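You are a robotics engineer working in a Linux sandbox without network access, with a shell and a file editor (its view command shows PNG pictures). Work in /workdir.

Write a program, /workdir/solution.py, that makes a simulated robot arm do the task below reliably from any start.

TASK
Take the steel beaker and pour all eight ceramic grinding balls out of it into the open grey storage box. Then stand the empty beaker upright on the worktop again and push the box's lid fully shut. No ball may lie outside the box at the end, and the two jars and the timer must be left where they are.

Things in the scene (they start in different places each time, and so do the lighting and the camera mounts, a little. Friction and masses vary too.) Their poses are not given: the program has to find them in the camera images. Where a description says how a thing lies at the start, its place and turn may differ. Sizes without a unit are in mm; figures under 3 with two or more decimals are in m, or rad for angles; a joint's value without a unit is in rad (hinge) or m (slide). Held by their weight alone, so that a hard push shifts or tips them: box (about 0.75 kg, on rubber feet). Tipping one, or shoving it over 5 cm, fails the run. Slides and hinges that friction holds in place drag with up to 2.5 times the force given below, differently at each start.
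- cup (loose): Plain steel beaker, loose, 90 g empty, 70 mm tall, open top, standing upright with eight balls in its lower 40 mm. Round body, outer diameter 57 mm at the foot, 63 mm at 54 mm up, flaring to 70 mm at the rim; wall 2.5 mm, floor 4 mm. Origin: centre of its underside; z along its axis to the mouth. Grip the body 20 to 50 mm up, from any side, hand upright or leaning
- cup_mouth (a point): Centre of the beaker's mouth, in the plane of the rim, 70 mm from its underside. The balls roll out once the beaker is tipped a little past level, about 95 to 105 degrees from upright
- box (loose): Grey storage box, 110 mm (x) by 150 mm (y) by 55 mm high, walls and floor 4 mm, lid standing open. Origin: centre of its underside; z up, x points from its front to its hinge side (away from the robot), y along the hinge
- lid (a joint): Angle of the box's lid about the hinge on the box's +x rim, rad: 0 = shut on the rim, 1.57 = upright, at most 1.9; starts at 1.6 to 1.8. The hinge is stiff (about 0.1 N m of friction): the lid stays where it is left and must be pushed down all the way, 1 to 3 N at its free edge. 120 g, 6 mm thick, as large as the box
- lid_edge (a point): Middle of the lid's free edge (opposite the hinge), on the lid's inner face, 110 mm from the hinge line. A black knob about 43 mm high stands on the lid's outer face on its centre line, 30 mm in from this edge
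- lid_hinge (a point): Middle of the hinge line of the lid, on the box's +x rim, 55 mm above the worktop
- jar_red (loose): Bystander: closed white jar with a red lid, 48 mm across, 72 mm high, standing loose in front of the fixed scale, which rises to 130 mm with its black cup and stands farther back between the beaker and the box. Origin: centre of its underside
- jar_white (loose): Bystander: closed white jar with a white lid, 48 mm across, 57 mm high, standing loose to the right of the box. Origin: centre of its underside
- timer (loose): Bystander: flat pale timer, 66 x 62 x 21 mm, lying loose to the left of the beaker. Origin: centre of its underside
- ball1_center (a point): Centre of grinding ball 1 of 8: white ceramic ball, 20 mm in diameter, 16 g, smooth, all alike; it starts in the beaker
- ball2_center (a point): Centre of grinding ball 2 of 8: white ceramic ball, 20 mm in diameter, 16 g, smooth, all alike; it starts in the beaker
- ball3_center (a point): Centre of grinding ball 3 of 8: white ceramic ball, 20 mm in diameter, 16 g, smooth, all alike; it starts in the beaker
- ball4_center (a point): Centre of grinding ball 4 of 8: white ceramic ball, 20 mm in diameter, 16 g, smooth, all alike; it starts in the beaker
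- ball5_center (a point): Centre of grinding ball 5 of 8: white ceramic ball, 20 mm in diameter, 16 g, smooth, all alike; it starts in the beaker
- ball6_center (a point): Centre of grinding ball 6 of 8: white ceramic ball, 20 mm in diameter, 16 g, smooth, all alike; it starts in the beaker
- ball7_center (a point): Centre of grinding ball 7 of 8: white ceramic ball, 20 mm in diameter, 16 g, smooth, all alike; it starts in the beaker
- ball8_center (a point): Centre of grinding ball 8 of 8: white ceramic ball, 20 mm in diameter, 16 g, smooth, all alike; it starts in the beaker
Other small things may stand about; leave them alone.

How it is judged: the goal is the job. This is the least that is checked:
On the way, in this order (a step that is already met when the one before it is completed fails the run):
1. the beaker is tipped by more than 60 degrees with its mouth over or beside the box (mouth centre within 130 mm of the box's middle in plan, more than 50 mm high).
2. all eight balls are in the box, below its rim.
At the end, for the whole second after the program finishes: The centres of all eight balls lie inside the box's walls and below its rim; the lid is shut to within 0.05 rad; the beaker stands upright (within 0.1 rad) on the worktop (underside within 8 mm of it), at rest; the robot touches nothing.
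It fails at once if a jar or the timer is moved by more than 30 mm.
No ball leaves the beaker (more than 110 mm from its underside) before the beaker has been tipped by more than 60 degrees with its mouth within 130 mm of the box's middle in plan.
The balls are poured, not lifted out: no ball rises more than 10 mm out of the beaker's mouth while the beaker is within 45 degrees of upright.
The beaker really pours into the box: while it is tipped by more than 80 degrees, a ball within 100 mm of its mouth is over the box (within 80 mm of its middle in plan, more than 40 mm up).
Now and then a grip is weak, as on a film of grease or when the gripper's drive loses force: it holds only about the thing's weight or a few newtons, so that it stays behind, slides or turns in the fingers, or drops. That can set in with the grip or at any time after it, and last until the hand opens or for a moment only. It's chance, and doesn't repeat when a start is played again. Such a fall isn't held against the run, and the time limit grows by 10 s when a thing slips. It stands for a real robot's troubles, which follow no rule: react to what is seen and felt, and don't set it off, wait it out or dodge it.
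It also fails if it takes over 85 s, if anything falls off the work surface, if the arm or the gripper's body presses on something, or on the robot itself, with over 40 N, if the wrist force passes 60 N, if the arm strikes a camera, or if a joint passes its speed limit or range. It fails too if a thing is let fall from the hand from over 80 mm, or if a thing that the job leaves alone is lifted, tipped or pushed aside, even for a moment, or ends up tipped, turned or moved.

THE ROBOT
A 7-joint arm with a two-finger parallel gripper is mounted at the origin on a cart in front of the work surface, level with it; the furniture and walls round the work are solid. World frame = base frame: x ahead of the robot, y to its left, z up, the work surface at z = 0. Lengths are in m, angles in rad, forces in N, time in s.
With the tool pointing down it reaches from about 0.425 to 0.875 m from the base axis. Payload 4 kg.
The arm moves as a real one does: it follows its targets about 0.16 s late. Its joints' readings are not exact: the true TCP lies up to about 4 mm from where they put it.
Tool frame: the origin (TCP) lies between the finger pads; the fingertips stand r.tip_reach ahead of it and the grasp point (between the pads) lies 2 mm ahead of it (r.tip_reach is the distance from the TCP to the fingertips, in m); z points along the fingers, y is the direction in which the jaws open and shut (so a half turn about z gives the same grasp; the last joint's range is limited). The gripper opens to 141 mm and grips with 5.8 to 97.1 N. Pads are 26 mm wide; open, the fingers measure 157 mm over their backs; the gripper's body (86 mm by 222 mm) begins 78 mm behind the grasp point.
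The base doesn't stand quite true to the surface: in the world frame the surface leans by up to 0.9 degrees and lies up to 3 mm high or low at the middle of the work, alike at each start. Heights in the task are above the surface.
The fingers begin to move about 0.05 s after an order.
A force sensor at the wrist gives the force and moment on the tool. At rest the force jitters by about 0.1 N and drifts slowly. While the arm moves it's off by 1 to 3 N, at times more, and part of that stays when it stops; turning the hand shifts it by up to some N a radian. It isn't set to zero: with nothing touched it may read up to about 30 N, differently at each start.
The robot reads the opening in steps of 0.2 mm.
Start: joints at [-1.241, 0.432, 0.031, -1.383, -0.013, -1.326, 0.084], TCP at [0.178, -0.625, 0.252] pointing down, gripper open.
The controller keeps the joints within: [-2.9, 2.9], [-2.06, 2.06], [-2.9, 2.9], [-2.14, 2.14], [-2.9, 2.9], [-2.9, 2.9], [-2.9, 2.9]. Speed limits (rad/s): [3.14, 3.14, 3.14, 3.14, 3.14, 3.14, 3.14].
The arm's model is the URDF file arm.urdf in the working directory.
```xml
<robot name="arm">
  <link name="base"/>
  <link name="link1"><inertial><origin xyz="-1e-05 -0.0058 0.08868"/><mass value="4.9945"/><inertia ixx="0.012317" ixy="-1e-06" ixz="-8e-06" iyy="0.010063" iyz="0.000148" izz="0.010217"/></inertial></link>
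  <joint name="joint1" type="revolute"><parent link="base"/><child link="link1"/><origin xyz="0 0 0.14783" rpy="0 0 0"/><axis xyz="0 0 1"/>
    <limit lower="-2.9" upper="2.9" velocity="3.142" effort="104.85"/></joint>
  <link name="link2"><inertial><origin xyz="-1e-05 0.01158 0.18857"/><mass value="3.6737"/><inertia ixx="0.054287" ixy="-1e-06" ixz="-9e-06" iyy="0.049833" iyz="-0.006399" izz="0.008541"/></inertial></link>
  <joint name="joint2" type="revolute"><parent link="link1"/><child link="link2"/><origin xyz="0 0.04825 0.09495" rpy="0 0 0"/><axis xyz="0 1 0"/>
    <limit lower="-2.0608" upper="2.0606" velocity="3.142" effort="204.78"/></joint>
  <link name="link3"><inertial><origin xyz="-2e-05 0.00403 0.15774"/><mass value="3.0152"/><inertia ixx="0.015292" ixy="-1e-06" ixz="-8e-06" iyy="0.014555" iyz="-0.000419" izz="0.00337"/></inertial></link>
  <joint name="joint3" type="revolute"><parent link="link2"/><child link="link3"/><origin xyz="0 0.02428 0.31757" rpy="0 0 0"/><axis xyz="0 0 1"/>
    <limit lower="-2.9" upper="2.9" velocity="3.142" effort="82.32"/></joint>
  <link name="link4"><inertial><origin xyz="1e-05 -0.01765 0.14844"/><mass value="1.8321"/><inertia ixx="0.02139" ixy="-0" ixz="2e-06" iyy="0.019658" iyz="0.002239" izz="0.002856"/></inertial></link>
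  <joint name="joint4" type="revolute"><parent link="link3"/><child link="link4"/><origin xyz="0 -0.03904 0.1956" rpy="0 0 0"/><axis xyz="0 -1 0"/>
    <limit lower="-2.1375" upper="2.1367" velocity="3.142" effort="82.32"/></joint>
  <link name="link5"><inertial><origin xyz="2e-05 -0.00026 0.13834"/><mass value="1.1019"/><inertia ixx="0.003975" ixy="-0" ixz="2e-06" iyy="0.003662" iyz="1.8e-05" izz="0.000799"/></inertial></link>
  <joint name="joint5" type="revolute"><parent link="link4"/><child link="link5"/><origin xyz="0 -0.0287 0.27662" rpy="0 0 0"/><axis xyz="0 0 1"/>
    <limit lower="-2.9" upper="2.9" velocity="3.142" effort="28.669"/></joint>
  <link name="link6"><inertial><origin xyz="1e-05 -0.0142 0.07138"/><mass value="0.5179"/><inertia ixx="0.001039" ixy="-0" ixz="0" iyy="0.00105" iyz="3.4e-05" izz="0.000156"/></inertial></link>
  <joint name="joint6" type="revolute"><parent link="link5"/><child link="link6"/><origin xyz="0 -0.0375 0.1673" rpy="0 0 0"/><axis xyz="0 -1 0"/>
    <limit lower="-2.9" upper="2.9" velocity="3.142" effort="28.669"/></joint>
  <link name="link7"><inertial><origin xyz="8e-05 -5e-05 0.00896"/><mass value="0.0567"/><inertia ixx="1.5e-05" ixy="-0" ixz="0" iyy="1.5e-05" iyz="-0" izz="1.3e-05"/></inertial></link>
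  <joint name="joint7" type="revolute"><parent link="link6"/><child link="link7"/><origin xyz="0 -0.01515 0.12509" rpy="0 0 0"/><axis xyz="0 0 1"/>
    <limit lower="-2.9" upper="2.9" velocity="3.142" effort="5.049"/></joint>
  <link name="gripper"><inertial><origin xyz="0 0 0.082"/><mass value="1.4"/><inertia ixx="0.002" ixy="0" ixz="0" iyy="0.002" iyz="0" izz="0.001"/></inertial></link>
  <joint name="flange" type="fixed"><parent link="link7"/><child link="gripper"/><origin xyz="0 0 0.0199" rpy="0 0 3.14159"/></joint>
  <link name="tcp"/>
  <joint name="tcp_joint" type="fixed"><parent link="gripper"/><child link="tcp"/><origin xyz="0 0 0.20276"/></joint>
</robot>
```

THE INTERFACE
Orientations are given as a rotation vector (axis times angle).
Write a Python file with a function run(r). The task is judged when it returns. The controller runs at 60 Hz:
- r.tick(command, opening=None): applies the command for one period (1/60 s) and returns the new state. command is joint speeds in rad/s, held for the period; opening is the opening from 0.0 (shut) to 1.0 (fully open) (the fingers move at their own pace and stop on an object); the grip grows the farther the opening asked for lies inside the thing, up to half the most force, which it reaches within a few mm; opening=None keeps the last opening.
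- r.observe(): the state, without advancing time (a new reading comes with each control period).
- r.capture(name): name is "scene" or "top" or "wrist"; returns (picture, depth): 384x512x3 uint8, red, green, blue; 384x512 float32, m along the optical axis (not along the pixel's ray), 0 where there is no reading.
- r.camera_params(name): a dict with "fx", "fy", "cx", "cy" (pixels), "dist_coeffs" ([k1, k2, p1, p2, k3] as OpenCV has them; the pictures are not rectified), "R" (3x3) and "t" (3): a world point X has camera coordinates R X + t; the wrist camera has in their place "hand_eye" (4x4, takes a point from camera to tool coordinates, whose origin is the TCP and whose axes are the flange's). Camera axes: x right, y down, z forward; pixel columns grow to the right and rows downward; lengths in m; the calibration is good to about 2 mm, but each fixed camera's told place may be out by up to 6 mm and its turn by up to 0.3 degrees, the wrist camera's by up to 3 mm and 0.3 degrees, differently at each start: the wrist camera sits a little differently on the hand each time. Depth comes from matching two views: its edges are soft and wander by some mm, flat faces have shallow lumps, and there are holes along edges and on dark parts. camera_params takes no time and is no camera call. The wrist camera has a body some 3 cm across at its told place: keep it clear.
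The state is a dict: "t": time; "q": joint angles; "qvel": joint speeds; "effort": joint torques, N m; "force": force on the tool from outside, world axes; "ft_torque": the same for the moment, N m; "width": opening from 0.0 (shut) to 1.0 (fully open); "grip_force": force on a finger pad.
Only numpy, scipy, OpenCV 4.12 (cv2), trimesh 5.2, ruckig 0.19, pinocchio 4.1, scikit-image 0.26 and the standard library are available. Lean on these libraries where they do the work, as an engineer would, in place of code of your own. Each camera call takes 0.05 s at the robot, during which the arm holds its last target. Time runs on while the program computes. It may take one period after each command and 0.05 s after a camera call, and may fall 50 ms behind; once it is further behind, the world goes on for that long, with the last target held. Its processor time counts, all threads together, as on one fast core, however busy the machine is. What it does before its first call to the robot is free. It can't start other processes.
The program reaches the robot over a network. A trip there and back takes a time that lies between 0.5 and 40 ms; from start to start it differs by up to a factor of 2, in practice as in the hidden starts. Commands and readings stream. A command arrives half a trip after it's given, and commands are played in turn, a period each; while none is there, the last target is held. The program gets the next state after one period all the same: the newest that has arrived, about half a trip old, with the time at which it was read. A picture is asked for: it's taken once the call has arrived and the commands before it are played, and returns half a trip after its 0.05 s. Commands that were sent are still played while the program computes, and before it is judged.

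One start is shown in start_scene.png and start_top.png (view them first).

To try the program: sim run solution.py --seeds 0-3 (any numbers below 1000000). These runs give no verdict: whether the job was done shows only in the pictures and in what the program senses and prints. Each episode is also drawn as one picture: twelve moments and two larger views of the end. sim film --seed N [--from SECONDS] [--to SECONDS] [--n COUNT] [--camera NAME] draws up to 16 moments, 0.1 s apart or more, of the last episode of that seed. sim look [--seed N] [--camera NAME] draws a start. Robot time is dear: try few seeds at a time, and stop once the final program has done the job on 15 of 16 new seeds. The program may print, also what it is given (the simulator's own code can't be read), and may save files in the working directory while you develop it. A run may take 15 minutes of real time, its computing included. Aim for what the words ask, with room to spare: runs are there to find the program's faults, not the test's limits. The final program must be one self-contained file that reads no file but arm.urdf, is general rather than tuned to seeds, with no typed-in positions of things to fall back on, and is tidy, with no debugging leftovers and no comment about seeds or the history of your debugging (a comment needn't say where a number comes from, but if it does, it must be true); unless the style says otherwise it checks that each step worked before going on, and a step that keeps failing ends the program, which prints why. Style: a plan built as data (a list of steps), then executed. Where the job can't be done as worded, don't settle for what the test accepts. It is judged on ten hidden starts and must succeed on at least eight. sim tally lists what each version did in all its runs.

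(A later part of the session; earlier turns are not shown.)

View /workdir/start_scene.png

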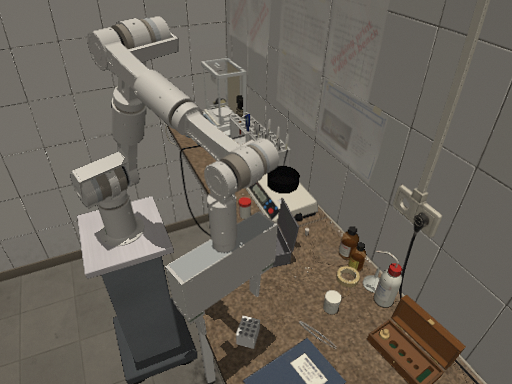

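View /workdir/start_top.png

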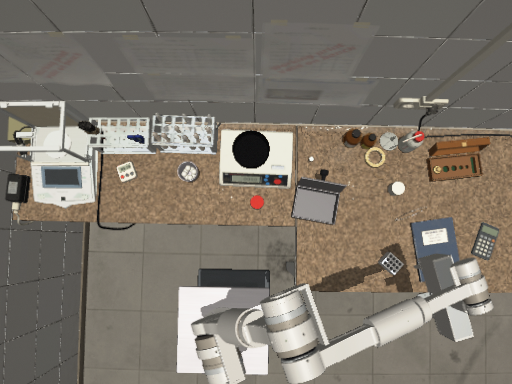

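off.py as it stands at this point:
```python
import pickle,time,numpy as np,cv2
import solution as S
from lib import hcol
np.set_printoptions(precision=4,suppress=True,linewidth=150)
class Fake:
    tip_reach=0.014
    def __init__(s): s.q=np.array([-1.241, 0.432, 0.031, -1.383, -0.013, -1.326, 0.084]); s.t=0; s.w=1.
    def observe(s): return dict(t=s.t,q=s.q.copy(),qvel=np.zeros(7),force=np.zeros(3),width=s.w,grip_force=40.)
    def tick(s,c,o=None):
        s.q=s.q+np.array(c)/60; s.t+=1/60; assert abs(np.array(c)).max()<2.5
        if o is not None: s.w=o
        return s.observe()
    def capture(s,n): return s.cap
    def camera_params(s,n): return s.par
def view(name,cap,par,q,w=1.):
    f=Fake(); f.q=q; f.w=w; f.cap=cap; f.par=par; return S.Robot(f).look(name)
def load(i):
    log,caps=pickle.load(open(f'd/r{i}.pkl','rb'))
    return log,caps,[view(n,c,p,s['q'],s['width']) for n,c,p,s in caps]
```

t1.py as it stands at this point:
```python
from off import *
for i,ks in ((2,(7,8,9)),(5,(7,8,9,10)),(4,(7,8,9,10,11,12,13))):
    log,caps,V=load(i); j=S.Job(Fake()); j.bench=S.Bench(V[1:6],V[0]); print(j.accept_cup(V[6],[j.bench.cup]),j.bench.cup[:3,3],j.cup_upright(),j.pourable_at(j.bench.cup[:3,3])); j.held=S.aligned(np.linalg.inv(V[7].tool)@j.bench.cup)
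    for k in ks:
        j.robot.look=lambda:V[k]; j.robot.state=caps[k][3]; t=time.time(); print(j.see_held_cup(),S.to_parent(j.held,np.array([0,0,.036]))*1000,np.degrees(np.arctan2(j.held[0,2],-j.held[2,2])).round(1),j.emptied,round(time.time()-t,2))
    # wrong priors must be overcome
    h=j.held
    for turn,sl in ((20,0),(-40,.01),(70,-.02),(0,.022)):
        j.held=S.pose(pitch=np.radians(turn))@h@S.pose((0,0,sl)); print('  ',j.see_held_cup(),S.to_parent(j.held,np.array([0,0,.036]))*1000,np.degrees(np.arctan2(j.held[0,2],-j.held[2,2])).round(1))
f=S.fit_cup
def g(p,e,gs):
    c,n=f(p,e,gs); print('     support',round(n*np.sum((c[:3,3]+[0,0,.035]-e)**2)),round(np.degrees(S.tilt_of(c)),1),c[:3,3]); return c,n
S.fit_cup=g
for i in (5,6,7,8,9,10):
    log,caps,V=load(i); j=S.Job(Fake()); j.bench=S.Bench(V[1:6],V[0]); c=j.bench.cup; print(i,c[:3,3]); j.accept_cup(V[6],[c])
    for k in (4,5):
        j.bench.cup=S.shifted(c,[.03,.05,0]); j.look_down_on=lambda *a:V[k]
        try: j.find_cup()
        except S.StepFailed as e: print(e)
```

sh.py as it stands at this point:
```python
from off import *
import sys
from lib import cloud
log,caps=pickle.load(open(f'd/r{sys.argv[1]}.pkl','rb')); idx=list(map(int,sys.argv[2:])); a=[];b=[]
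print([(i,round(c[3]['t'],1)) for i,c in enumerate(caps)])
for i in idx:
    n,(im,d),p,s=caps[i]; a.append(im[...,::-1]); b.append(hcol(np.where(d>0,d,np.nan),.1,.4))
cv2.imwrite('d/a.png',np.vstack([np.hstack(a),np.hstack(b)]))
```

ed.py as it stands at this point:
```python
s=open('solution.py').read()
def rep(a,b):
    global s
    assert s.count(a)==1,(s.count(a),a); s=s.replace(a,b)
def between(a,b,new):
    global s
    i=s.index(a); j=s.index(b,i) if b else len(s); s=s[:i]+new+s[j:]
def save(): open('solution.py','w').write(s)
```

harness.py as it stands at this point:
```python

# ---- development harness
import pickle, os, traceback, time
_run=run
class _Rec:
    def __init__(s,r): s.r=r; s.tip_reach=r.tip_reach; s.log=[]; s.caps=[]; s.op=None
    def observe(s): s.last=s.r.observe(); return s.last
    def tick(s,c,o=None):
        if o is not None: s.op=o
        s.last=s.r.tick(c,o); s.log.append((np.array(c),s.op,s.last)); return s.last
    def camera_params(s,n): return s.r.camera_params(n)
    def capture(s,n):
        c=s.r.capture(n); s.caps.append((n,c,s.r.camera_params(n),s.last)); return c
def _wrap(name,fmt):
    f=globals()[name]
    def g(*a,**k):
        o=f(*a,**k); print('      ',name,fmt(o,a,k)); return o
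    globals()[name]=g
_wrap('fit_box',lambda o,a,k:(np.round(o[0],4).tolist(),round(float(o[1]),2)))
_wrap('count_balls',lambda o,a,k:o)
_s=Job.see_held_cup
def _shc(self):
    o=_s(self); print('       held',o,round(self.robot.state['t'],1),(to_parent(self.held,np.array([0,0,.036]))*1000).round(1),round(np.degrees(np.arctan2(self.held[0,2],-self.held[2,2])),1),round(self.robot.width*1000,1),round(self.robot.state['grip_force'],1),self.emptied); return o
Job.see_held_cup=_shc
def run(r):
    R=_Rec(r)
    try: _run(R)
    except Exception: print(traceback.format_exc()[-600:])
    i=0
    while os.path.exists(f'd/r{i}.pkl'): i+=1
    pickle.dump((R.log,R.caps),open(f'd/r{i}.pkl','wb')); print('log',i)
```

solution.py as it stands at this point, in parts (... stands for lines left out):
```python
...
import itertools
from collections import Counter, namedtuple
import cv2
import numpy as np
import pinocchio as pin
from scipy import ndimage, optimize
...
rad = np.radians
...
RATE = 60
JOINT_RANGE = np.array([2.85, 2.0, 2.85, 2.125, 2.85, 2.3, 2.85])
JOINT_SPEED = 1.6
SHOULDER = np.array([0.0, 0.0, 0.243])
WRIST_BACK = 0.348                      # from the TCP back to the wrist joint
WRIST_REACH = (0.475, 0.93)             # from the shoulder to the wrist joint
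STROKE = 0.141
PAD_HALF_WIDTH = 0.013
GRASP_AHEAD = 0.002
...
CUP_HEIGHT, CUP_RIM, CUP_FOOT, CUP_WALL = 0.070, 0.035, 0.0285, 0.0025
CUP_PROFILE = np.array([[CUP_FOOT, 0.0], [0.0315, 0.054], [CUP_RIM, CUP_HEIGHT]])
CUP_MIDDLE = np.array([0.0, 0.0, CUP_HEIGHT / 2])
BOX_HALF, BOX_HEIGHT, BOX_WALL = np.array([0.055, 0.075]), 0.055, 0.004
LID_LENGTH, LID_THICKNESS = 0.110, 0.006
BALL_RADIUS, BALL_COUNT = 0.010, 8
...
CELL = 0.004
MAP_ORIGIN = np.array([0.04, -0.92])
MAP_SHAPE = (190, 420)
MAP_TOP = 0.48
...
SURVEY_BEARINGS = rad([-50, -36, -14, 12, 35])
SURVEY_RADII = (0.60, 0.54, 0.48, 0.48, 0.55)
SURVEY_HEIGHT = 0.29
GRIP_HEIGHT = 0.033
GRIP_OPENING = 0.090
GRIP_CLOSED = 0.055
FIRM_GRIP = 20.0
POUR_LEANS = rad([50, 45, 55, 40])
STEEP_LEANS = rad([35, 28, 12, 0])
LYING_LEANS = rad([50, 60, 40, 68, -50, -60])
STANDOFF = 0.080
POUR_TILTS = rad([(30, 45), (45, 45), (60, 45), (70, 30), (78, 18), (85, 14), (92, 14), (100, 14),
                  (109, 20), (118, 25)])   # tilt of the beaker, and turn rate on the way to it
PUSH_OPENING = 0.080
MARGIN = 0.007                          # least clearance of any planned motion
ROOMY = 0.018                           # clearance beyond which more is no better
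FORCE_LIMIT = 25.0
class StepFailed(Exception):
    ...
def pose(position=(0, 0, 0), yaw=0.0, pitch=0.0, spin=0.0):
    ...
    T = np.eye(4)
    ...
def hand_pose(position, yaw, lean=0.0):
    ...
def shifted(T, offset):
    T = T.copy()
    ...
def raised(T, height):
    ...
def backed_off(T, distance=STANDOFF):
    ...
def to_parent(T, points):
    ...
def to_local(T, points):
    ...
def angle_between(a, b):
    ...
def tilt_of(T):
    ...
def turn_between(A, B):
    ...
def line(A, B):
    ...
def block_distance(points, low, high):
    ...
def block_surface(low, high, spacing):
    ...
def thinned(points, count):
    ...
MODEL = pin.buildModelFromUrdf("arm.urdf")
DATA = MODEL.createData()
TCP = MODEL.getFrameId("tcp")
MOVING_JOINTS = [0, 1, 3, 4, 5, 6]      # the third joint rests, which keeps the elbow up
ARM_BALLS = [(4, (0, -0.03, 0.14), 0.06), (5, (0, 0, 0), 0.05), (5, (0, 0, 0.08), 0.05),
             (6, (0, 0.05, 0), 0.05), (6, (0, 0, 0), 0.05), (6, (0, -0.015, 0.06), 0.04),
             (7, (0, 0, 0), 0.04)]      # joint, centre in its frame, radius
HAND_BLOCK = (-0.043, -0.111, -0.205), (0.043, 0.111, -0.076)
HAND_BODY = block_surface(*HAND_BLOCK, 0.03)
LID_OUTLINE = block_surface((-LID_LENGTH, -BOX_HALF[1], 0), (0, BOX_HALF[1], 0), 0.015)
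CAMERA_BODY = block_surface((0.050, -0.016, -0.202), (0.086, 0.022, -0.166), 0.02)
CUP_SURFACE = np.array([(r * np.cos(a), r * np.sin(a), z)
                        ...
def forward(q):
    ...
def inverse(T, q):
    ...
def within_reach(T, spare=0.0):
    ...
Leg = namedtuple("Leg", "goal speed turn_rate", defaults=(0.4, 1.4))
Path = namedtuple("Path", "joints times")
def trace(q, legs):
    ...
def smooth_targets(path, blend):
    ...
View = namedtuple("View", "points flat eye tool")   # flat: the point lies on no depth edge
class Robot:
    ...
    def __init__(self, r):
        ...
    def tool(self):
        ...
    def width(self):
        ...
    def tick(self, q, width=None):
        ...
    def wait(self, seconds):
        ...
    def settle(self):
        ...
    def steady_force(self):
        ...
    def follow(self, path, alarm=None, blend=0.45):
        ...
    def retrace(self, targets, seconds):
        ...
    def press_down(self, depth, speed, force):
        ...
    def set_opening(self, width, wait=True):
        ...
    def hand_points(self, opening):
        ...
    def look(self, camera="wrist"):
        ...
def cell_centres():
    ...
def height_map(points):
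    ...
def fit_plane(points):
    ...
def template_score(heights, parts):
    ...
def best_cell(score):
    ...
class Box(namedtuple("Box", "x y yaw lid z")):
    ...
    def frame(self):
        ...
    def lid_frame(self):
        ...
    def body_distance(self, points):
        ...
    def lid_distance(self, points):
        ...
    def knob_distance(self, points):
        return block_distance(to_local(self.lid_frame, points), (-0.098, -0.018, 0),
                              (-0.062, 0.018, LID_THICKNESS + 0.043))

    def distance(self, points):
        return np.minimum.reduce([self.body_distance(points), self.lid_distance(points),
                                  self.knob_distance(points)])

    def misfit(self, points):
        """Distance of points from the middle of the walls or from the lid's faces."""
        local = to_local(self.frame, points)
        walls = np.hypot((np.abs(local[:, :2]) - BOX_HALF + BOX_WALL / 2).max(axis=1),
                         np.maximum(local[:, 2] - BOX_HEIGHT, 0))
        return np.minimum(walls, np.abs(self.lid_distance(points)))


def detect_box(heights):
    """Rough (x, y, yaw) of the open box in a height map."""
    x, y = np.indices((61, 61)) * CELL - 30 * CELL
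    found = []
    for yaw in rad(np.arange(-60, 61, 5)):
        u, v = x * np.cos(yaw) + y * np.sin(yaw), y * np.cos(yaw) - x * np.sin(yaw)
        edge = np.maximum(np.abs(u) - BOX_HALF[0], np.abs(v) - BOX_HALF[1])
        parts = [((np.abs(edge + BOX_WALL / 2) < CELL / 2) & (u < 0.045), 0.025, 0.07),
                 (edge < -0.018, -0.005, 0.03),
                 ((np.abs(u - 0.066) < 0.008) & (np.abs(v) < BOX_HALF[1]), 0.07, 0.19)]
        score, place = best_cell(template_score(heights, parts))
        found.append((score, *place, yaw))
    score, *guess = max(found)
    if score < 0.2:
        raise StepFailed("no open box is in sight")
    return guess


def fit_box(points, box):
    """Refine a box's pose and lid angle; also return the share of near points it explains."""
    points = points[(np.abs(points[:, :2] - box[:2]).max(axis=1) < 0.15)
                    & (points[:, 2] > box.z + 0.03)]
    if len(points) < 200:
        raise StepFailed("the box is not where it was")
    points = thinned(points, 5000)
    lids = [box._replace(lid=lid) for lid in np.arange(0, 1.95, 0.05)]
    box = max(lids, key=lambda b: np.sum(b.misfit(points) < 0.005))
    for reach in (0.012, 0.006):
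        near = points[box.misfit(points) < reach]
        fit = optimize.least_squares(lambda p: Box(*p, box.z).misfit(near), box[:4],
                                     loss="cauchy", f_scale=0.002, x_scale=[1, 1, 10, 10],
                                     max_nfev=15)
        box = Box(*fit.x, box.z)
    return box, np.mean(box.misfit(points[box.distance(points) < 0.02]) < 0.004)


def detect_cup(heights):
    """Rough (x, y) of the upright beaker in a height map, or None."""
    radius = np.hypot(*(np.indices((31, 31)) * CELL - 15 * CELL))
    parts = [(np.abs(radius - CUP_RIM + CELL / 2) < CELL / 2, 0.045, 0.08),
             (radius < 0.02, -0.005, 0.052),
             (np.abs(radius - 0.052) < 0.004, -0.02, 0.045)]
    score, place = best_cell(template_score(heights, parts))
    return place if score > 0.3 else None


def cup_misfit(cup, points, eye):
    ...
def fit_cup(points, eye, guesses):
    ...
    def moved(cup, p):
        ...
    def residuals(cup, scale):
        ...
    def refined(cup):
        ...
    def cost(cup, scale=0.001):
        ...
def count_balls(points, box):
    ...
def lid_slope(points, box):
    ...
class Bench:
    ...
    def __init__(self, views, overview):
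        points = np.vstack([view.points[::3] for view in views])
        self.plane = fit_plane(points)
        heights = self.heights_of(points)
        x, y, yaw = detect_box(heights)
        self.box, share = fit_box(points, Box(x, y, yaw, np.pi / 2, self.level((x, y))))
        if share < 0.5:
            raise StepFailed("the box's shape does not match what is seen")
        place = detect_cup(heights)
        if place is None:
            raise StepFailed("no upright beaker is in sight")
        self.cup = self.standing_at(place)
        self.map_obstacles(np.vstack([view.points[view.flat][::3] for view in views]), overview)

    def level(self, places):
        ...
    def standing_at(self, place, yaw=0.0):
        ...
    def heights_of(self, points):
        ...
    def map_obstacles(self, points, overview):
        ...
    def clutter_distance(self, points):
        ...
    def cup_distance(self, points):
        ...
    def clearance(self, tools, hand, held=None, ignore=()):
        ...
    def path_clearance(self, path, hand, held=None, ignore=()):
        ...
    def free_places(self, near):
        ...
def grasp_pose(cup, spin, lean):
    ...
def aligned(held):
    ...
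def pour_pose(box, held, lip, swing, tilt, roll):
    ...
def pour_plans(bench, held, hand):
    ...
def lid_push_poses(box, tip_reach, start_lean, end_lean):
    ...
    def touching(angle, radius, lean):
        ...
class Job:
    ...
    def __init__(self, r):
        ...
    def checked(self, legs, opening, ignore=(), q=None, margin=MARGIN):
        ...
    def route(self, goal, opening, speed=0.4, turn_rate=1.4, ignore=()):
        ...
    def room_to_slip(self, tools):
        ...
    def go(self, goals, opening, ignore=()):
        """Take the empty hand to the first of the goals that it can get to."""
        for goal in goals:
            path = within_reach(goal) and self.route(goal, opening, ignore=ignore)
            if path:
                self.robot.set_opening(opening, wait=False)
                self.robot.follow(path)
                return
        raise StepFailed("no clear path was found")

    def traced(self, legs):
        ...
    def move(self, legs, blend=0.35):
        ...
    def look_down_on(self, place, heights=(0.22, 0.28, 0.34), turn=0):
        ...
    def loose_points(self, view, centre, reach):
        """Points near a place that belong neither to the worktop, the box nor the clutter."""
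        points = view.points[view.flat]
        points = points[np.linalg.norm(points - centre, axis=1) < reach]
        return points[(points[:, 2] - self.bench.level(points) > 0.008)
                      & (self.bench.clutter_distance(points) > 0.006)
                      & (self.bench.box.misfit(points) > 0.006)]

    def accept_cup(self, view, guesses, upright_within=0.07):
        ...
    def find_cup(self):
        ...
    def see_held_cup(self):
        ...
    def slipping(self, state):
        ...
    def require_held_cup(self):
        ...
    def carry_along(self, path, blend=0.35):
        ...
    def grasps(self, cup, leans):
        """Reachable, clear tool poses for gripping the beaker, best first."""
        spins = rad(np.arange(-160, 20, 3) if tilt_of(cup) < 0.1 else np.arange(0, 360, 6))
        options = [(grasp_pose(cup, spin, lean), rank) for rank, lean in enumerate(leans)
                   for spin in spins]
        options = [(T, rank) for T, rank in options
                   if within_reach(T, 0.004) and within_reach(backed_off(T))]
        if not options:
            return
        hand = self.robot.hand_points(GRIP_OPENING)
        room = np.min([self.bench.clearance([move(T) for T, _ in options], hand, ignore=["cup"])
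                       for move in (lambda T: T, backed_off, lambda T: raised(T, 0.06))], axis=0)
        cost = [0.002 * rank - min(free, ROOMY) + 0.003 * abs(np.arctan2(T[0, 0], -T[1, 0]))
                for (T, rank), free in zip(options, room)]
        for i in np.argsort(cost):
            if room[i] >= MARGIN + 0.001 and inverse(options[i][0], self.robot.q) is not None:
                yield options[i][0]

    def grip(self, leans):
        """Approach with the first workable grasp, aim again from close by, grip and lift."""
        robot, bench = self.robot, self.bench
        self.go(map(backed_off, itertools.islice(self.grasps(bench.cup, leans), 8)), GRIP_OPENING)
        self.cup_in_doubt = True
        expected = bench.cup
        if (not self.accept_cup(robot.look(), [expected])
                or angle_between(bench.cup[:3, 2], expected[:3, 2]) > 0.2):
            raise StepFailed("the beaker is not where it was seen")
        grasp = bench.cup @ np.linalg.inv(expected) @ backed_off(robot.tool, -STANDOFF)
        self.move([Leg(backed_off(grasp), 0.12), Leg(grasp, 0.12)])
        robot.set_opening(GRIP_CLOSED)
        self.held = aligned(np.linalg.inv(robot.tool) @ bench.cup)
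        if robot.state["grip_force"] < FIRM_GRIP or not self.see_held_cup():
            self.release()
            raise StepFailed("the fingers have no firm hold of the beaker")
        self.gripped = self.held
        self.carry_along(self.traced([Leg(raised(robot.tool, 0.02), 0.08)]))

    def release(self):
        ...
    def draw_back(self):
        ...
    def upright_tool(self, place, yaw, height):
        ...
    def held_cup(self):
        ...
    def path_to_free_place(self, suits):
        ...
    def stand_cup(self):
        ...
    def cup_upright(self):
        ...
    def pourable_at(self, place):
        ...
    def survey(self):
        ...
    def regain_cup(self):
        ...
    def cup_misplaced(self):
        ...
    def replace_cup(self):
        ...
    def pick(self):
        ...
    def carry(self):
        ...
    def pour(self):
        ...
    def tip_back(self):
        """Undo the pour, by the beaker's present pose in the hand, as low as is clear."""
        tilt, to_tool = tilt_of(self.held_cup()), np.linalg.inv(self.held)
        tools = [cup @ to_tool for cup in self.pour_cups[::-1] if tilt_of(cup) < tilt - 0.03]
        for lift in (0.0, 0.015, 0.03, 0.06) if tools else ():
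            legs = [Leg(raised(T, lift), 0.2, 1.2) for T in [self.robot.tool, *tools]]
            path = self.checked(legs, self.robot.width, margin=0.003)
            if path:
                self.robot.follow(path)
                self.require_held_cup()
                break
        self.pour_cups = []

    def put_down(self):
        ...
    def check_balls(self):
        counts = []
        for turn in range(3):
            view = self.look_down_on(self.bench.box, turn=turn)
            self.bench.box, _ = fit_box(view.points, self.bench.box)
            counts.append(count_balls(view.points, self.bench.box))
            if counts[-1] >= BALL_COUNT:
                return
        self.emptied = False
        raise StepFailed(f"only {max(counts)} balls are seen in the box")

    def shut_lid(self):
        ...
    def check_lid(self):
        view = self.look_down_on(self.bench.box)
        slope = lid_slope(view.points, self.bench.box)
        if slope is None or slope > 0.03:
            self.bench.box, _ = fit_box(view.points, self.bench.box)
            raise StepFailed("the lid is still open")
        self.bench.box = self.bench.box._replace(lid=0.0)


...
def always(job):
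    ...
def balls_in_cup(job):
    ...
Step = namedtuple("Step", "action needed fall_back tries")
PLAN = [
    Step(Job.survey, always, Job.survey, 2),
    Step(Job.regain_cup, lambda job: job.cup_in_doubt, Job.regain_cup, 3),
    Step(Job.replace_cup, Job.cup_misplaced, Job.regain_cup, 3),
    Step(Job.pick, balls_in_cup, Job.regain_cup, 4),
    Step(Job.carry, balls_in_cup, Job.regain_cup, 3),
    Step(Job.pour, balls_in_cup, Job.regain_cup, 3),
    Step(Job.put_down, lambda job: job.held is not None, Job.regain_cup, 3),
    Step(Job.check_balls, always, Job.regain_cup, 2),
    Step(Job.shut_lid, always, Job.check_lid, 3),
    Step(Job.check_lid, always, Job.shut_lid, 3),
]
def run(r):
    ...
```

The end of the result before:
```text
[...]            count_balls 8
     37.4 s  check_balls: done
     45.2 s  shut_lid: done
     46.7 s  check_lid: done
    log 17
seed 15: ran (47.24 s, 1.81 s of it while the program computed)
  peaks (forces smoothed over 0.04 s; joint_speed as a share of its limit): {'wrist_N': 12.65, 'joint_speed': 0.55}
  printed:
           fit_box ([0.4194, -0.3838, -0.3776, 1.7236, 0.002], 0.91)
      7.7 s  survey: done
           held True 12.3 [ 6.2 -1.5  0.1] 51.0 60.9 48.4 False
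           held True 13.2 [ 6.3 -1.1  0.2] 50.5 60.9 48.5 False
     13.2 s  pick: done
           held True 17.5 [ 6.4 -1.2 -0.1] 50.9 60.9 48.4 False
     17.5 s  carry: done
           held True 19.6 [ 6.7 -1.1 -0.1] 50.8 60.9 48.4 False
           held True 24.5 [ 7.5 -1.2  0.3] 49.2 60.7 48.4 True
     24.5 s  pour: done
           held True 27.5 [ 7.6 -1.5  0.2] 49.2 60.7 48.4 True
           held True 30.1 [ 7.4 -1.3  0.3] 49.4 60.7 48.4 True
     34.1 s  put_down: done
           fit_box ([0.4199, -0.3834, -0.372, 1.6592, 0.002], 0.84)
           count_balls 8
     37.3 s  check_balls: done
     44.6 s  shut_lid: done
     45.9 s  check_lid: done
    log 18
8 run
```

```bash
cd /workdir; export OPENBLAS_NUM_THREADS=1; cat > t1.py <<'E'
from off import *
for i in (18,9,16,14):
    log,caps,V=load(i); b=S.Bench(V[1:6],V[0]); print(i,np.array(b.box))
    for k,v in enumerate(V[:-1]):
        P=v.points[v.flat]; L=S.to_local(b.box.lid_frame,P); m=(L[:,0]<-.02)&(L[:,0]>-.1)&(abs(L[:,1])<.065)&(abs(L[:,2])<.015)
        if k and m.sum()>150:
            c=np.polyfit(L[m,0],L[m,2],1); print('   ',round(caps[k][3]['t'],1),m.sum(),'slope %.3f off %.1f'%(c[0],1000*c[1]),'eye',S.to_local(b.box.lid_frame,v.eye)[2].round(3))
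E
python t1.py; python sh.py 18 10 11 12 15; sim film --seed 15 --from 17 --to 33 --n 12 --camera top
```

View /workdir/d/a.png

```text
18 [ 0.4194 -0.3838 -0.3788  1.7238  0.002 ]
    1.8 1497 slope -0.001 off 0.6 eye -0.102
    3.6 3010 slope -0.004 off -0.7 eye -0.104
    17.4 14659 slope 0.005 off 0.8 eye -0.103
    19.5 22608 slope -0.005 off -0.2 eye -0.108
    24.4 26585 slope -0.004 off -0.3 eye -0.151
    27.5 15418 slope 0.000 off 0.5 eye -0.102
    37.2 3140 slope -0.007 off -1.4 eye -0.076
9 [ 0.3217 -0.4057 -0.3907  1.6142  0.0006]
    17.5 9629 slope -0.026 off 0.6 eye -0.072
    19.5 20597 slope -0.034 off -0.1 eye -0.094
    24.0 18887 slope -0.036 off 1.1 eye -0.143
    26.9 10363 slope -0.028 off 0.6 eye -0.073
    30.2 4932 slope -0.017 off 7.8 eye 0.074
    33.5 1783 slope -0.020 off 7.4 eye 0.076
16 [ 0.4202 -0.3106 -0.2488  1.6269  0.003 ]
    17.3 9083 slope 0.001 off 0.2 eye -0.074
    19.2 19414 slope -0.005 off -0.9 eye -0.095
    23.7 18273 slope -0.010 off -0.3 eye -0.141
    26.8 9835 slope -0.004 off -0.2 eye -0.073
    36.8 219 slope -0.058 off -2.7 eye -0.044
14 [ 0.3752 -0.4554 -0.3525  1.7298 -0.0011]
    1.8 1402 slope -0.002 off 0.3 eye -0.092
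    3.6 1190 slope -0.013 off -1.7 eye -0.09
    30.0 12640 slope -0.002 off 2.1 eye -0.091
    32.1 24408 slope -0.005 off 1.7 eye -0.124
    36.9 24915 slope -0.006 off 2.7 eye -0.172
    39.7 14313 slope -0.002 off 2.1 eye -0.093
    41.6 1383 slope 0.004 off 2.6 eye -0.046
    48.5 3572 slope 0.003 off 0.5 eye -0.079
[(0, 0.0), (1, 1.8), (2, 3.6), (3, 4.8), (4, 6.2), (5, 7.7), (6, 10.1), (7, 12.2), (8, 13.1), (9, 17.4), (10, 19.5), (11, 24.4), (12, 27.5), (13, 30.0), (14, 34.1), (15, 37.2), (16, 45.8)]
picture: /workdir/pics/part_0_15.png
```

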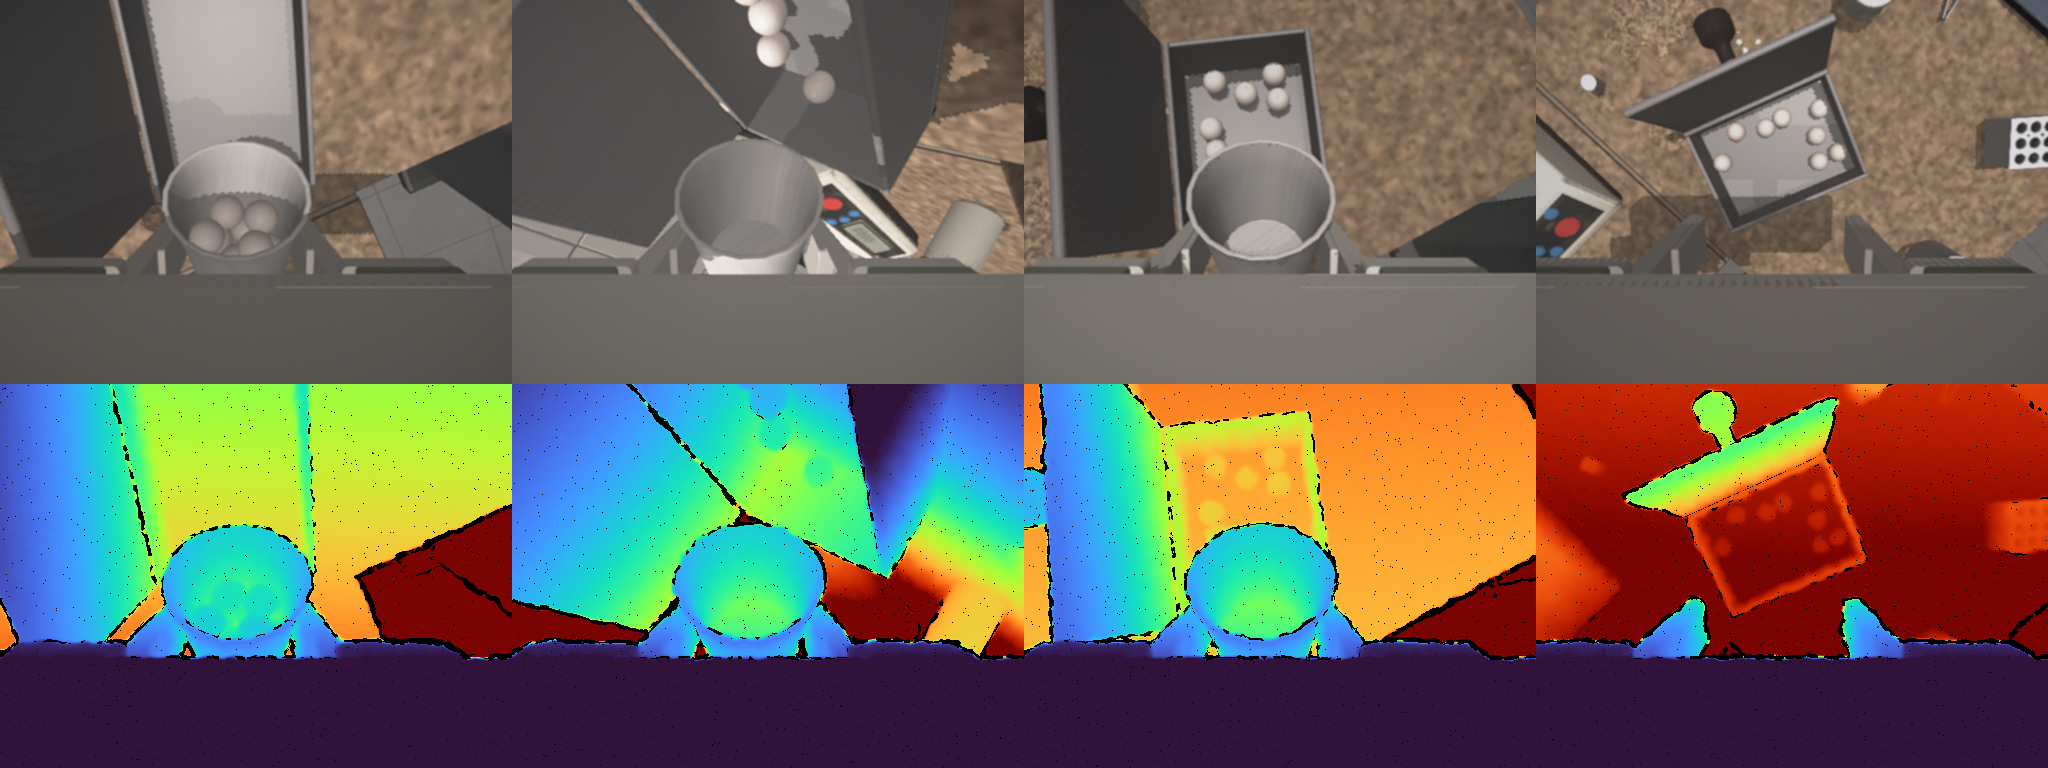

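```bash
cd /workdir; export OPENBLAS_NUM_THREADS=1; python - <<'E'
from ed import *
between("    def misfit(self, points):","def detect_box",'''    def wall_distance(self, points):
        """Distance from the middle of the walls."""
        local = to_local(self.frame, points)
        return np.hypot((np.abs(local[:, :2]) - BOX_HALF + BOX_WALL / 2).max(axis=1),
                        np.maximum(local[:, 2] - BOX_HEIGHT, 0))

    def misfit(self, points, eyes):
        """Distance from the walls, the lid's free edge, or the face of the lid that an eye sees."""
        x, y, z = to_local(self.lid_frame, points).T
        face = LID_THICKNESS * (to_local(self.lid_frame, eyes)[:, 2] > LID_THICKNESS / 2)
        to_face = np.hypot(x - x.clip(-LID_LENGTH, 0), z - face)
        to_edge = np.hypot(x + LID_LENGTH, z - z.clip(0, LID_THICKNESS))
        to_lid = np.hypot(np.minimum(to_face, to_edge), y - y.clip(-BOX_HALF[1], BOX_HALF[1]))
        return np.minimum(self.wall_distance(points), to_lid)


''')
between("def fit_box(","def detect_cup",'''def fit_box(views, box):
    """Refine a box's pose and its lid's angle."""
    sights = []
    for view in views:
        near = view.points[(np.abs(view.points[:, :2] - box[:2]).max(axis=1) < 0.15)
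                           & (view.points[:, 2] > box.z + 0.03)]
        sights.append(np.hstack([near, np.tile(view.eye, (len(near), 1))]))
    points, eyes = np.hsplit(thinned(np.vstack(sights), 5000), 2)
    lids = [box._replace(lid=lid) for lid in np.arange(0, 1.95, 0.05)]
    box = max(lids, key=lambda b: np.sum(b.misfit(points, eyes) < 0.005))
    for reach in (0.012, 0.006):
        near = box.misfit(points, eyes) < reach
        if near.sum() < max(200, 0.4 * np.sum(box.distance(points) < 0.02)):
            raise StepFailed("what is seen does not match the box")
        fit = optimize.least_squares(lambda p: Box(*p, box.z).misfit(points[near], eyes[near]),
                                     box[:4], loss="cauchy", f_scale=0.002,
                                     x_scale=[1, 1, 10, 10], max_nfev=15)
        box = Box(*fit.x, box.z)
    return box


''')
between("        self.box, share = fit_box(","        place = detect_cup","        self.box = fit_box(views, Box(x, y, yaw, np.pi / 2, self.level((x, y))))\n")
rep('''            self.bench.box, _ = fit_box(view.points, self.bench.box)
            counts''','''            self.bench.box = fit_box([view], self.bench.box)
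            counts''')
rep("self.bench.box, _ = fit_box(view.points, self.bench.box)","self.bench.box = fit_box([view], self.bench.box)")
rep("& (self.bench.box.misfit(points) > 0.006)]","& (self.bench.box.wall_distance(points) > 0.006)\n                      & (self.bench.box.lid_distance(points) > 0.006)]")
rep('''to the first of the goals that it can get to."""''','''to the first of the goals that it can get to, and return that."""''')
rep('''                self.robot.follow(path)
                return
        raise StepFailed("no clear path''','''                self.robot.follow(path)
                return goal
        raise StepFailed("no clear path''')
rep('''        self.go(map(backed_off, itertools.islice(self.grasps(bench.cup, leans), 8)), GRIP_OPENING)
''','''        grasps = itertools.islice(self.grasps(bench.cup, leans), 8)
        standoff = self.go(map(backed_off, grasps), GRIP_OPENING)
''')
rep("backed_off(robot.tool, -STANDOFF)","backed_off(standoff, -STANDOFF)")
rep("within_reach(T, 0.004) and within_reach(backed_off(T))]","within_reach(T, 0.005) and within_reach(backed_off(T), 0.003)]")
save()
h=open('harness.py').read()
h=h.replace("(np.round(o[0],4).tolist(),round(float(o[1]),2))","np.round(o,4).tolist()")
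open('harness.py','w').write(h)
E
cat > t1.py <<'E'
from off import *
import io
for i in range(6,19):
    log,caps,V=load(i); b=S.Bench(V[1:6],V[0]); print(i,np.array(b.box),np.array(S.fit_box([V[-2]],b.box))-b.box,round(S.fit_box([V[-1]],b.box).lid,3),round(S.lid_slope(V[-1].points,b.box),4))
E
python t1.py
cat > inject.py <<'E'

# ---- fault injection
_tick=_Rec.tick
def _t(s,c,o=None):
    f=FAULT; j=_J[0] if _J else None
    if o is not None and o>.5: s.until=min(getattr(s,'until',-1),s.last['t'])
    if j and not hasattr(s,'fired') and j.held is not None and j.gripped is not None and f[0](j):
        s.fired=1; s.until=s.last['t']+f[2]; s.w=s.last['width']+f[1]/141; s.saved=s.op; print('   FAULT at',round(s.last['t'],2)); s.active=True; o=s.w
    elif getattr(s,'active',0):
        if o is not None: s.active=False
        elif s.last['t']>s.until: s.active=False; o=s.saved
    return _tick(s,c,o)
_Rec.tick=_t
_J=[]; _i=Job.__init__
def _init(self,r): _i(self,r); _J.append(self)
Job.__init__=_init
_f=fit_cup
def fit_cup(p,e,g):
    c,n=_f(p,e,g)
    if _J[0].held is None: print('       rest',c[:3,3].round(3),round(float(np.degrees(tilt_of(c))),1),n,len(p))
    return c,n
E
mk(){ cat solution.py harness.py inject.py > f$1.py; echo "FAULT=($2)" >> f$1.py; }
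mk A "lambda j: j.robot.tool[1,3]<0.0,0.5,99"
mk B "lambda j: j.pour_cups and tilt_of(j.held_cup())>rad(72),0.3,99"
mk C "lambda j: j.emptied and not j.pour_cups and j.robot.tool[2,3]<0.10,20,99"
sim run fA.py --seeds 16; sim run fB.py --seeds 17; sim run fC.py --seeds 18
```

```text
6 [ 0.4678 -0.3808 -0.2747  1.6752  0.0005] [ 0.0004 -0.0009 -0.0012 -0.0076  0.    ] 0.03 0.0028
7 [ 0.4883 -0.3973 -0.2426  1.6256 -0.0021] [ 0.0024 -0.0009 -0.0069 -0.0007  0.    ] 0.032 0.0004
8 [ 0.4199 -0.3855 -0.1952  1.7982  0.0029] [ 0.     -0.0016 -0.0039  0.0029  0.    ] 0.024 0.0021
9 [ 0.3217 -0.4057 -0.3906  1.6034  0.0006] [-0.0023 -0.0027 -0.0002  0.041   0.    ] 0.014 -0.002
10 [ 0.4021 -0.3035 -0.3291  1.7396  0.0035] [-0.0005 -0.0023 -0.0171  0.0009  0.    ] 0.023 0.0017
11 [ 0.4754 -0.382  -0.3152  1.7148  0.0003] [-0.0006  0.0003 -0.0025 -0.0054  0.    ] 0.019 0.0014
12 [ 0.5302 -0.3598  0.031   1.7637 -0.0001] [ 0.0017 -0.0011 -0.0117 -0.014   0.    ] 0.031 0.0008
13 [ 0.5043 -0.3719  0.0358  1.7951 -0.0029] [ 0.0001 -0.0006 -0.0087 -0.0127  0.    ] 0.045 0.0023
14 [ 0.3752 -0.4554 -0.3526  1.7294 -0.0011] [-0.     -0.0022 -0.0029 -0.0038  0.    ] 0.029 -0.001
15 [ 0.4339 -0.3654 -0.302   1.6738  0.0005] [ 0.0007 -0.0004 -0.0014  0.0016  0.    ] 0.032 0.0005
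16 [ 0.42   -0.3106 -0.2491  1.6323  0.003 ] [ 0.0015 -0.0014 -0.0139 -0.0065  0.    ] 0.018 -0.0
17 [ 0.4354 -0.4735  0.0716  1.7348  0.0005] [-0.0003 -0.0014 -0.0006  0.0018  0.    ] 0.027 0.0021
18 [ 0.4196 -0.3838 -0.3786  1.7217  0.002 ] [-0.0008  0.0001  0.0012 -0.001   0.    ] 0.029 0.002
seed 16: ran (59.78 s, 2.55 s of it while the program computed)
  peaks (forces smoothed over 0.04 s; joint_speed as a share of its limit): {'wrist_N': 11.84, 'joint_speed': 0.55}
  printed:
           fit_box [0.442, -0.4068, -0.2025, 1.7306, -0.0005]
      7.9 s  survey: done
           rest [ 0.536  0.284 -0.001] 0.3 5416 6691
           held True 12.6 [ 5.1  0.7 -0.3] 50.6 60.7 48.4 False
           held True 13.6 [ 4.8  1.1 -0.1] 50.3 60.7 48.5 False
     13.6 s  pick: done
       FAULT at 15.9
           held True 17.1 [ 4.7  1.1 -0.1] 50.2 61.6 12.6 False
     17.1 s  carry: the grip has gone weak
           held True 17.2 [ 5.2  0.8 -0.5] 50.4 61.6 12.6 False
           held True 18.8 [ 5.1  1.  -0.2] 50.5 61.6 12.5 False
           rest [0.44  0.058 0.   ] 0.3 5459 6733
     22.6 s  regain_cup: done
           rest [0.441 0.059 0.   ] 0.5 5138 6549
           held True 25.9 [ 3.8  1.1 -1.2] 49.9 60.0 48.1 False
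           held True 26.8 [ 3.7  1.  -1.4] 50.2 60.0 48.2 False
     26.8 s  pick: done
           held True 30.1 [ 4.   0.8 -1.6] 50.3 60.0 48.2 False
     30.1 s  carry: done
           held True 32.1 [ 4.   0.6 -1.5] 50.2 60.0 48.2 False
           held True 36.8 [ 5.   1.  -1.8] 48.8 59.8 48.4 True
     36.8 s  pour: done
           held True 39.6 [ 4.6  1.  -1.7] 48.8 59.8 48.4 True
           held True 42.1 [ 4.7  0.9 -1.8] 48.7 59.8 48.4 True
           rest [ 0.24  -0.359  0.001] 0.9 6124 6338
     46.3 s  put_down: done
           fit_box [0.4408, -0.4087, -0.212, 1.7314, -0.0005]
           count_balls 8
     49.4 s  check_balls: done
     57.0 s  shut_lid: done
     58.4 s  check_lid: done
    log 19
seed 16 drawn, picture: /workdir/pics/film_26_16.png
1 run
seed 17: ran (75.83 s, 2.68 s of it while the program computed)
  peaks (forces smoothed over 0.04 s; joint_speed as a share of its limit): {'wrist_N': 12.63, 'joint_speed': 0.53}
  printed:
           fit_box [0.4013, -0.4554, -0.2002, 1.6591, 0.0049]
      7.7 s  survey: done
           rest [0.461 0.199 0.007] 0.7 5225 6699
           held True 12.1 [ 4.8  1.2 -1.6] 50.5 60.7 47.9 False
           held True 13.1 [2.9 1.1 1.2] 58.6 60.7 48.1 False
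     13.1 s  pick: the beaker slipped by 3 mm and 8 degrees
           held True 13.1 [2.8 1.2 1.1] 58.8 60.7 48.1 False
           held True 14.3 [2.6 1.  1.3] 58.7 60.7 48.1 False
           rest [0.458 0.196 0.007] 0.7 6035 6723
     17.9 s  regain_cup: done
           rest [0.458 0.195 0.007] 0.3 5268 6607
           held True 21.5 [ 5.2  1.  -1.6] 50.4 60.5 48.0 False
           held True 22.4 [ 4.4  1.  -1.2] 50.6 60.5 48.1 False
     22.4 s  pick: done
           held True 26.4 [ 5.1  1.1 -1.7] 50.7 60.5 48.1 False
     26.4 s  carry: done
           held True 28.6 [ 4.6  1.1 -1.2] 50.6 60.5 48.1 False
       FAULT at 29.43
           held True 30.2 [ 5.   1.1 -1.2] 49.7 60.9 10.4 False
     30.2 s  pour: the grip has gone weak
           held True 30.4 [ 5.4  1.4 -1.4] 49.7 60.9 10.4 False
           held True 32.4 [ 4.8  1.1 -1.3] 50.1 60.9 10.2 False
           held True 34.7 [ 4.3  1.1 -1.2] 50.5 60.9 10.0 False
           rest [ 0.3   -0.321  0.009] 0.7 5274 6590
     38.6 s  regain_cup: done
           rest [ 0.299 -0.322  0.009] 1.0 5039 6464
           held True 41.3 [ 2.9  1.2 -3. ] 50.7 60.7 46.8 False
           held True 42.2 [ 2.3  0.9 -2.5] 50.2 60.7 47.1 False
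     42.2 s  pick: done
           held True 44.6 [ 3.2  1.  -2.8] 49.9 60.7 47.2 False
     44.6 s  carry: done
           held True 47.1 [ 3.3  0.9 -3.1] 50.3 60.7 47.3 False
           held True 51.6 [ 3.6  1.1 -3.3] 54.2 60.5 48.6 True
     51.6 s  pour: done
           held True 54.6 [ 3.   0.7 -3.1] 54.4 60.5 48.6 True
           held True 57.9 [ 3.2  1.2 -3.4] 54.5 60.5 48.6 True
           rest [0.44  0.062 0.008] 0.4 6646 6944
     61.7 s  put_down: done
           fit_box [0.4038, -0.4556, -0.2059, 1.6521, 0.0049]
           count_balls 8
     65.3 s  check_balls: done
     73.0 s  shut_lid: done
     74.4 s  check_lid: done
    log 20
seed 17 drawn, picture: /workdir/pics/film_27_17.png
1 run
seed 18: ran (47.87 s, 1.81 s of it while the program computed)
  peaks (forces smoothed over 0.04 s; joint_speed as a share of its limit): {'wrist_N': 13.9, 'joint_speed': 0.53}
  printed:
           fit_box [0.4614, -0.3366, -0.3598, 1.7945, -0.0007]
      7.7 s  survey: done
           rest [0.425 0.15  0.001] 0.6 5414 6621
           held True 12.3 [ 3.8  2.  -1.7] 50.5 60.3 48.1 False
           held True 13.2 [ 3.8  1.8 -1.6] 50.4 60.3 48.2 False
     13.2 s  pick: done
           held True 17.1 [ 4.   1.6 -1.6] 50.3 60.3 48.2 False
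     17.1 s  carry: done
           held True 19.0 [ 4.   2.1 -1.7] 50.4 60.3 48.2 False
           held True 23.9 [ 5.1  1.9 -1.7] 46.2 59.8 48.3 True
     23.9 s  pour: done
           held True 26.9 [ 5.5  1.9 -1.9] 46.2 59.8 48.3 True
       FAULT at 28.68
           held True 29.4 [-33.6   2.9   7.1] 45.7 79.8 0.0 True
           rest [ 0.282 -0.336  0.002] 0.3 4347 4500
     34.3 s  put_down: done
           fit_box [0.461, -0.3368, -0.3635, 1.7967, -0.0007]
           count_balls 8
     37.5 s  check_balls: done
     44.8 s  shut_lid: done
     46.5 s  check_lid: done
    log 21
seed 18 drawn, picture: /workdir/pics/film_28_18.png
1 run
```

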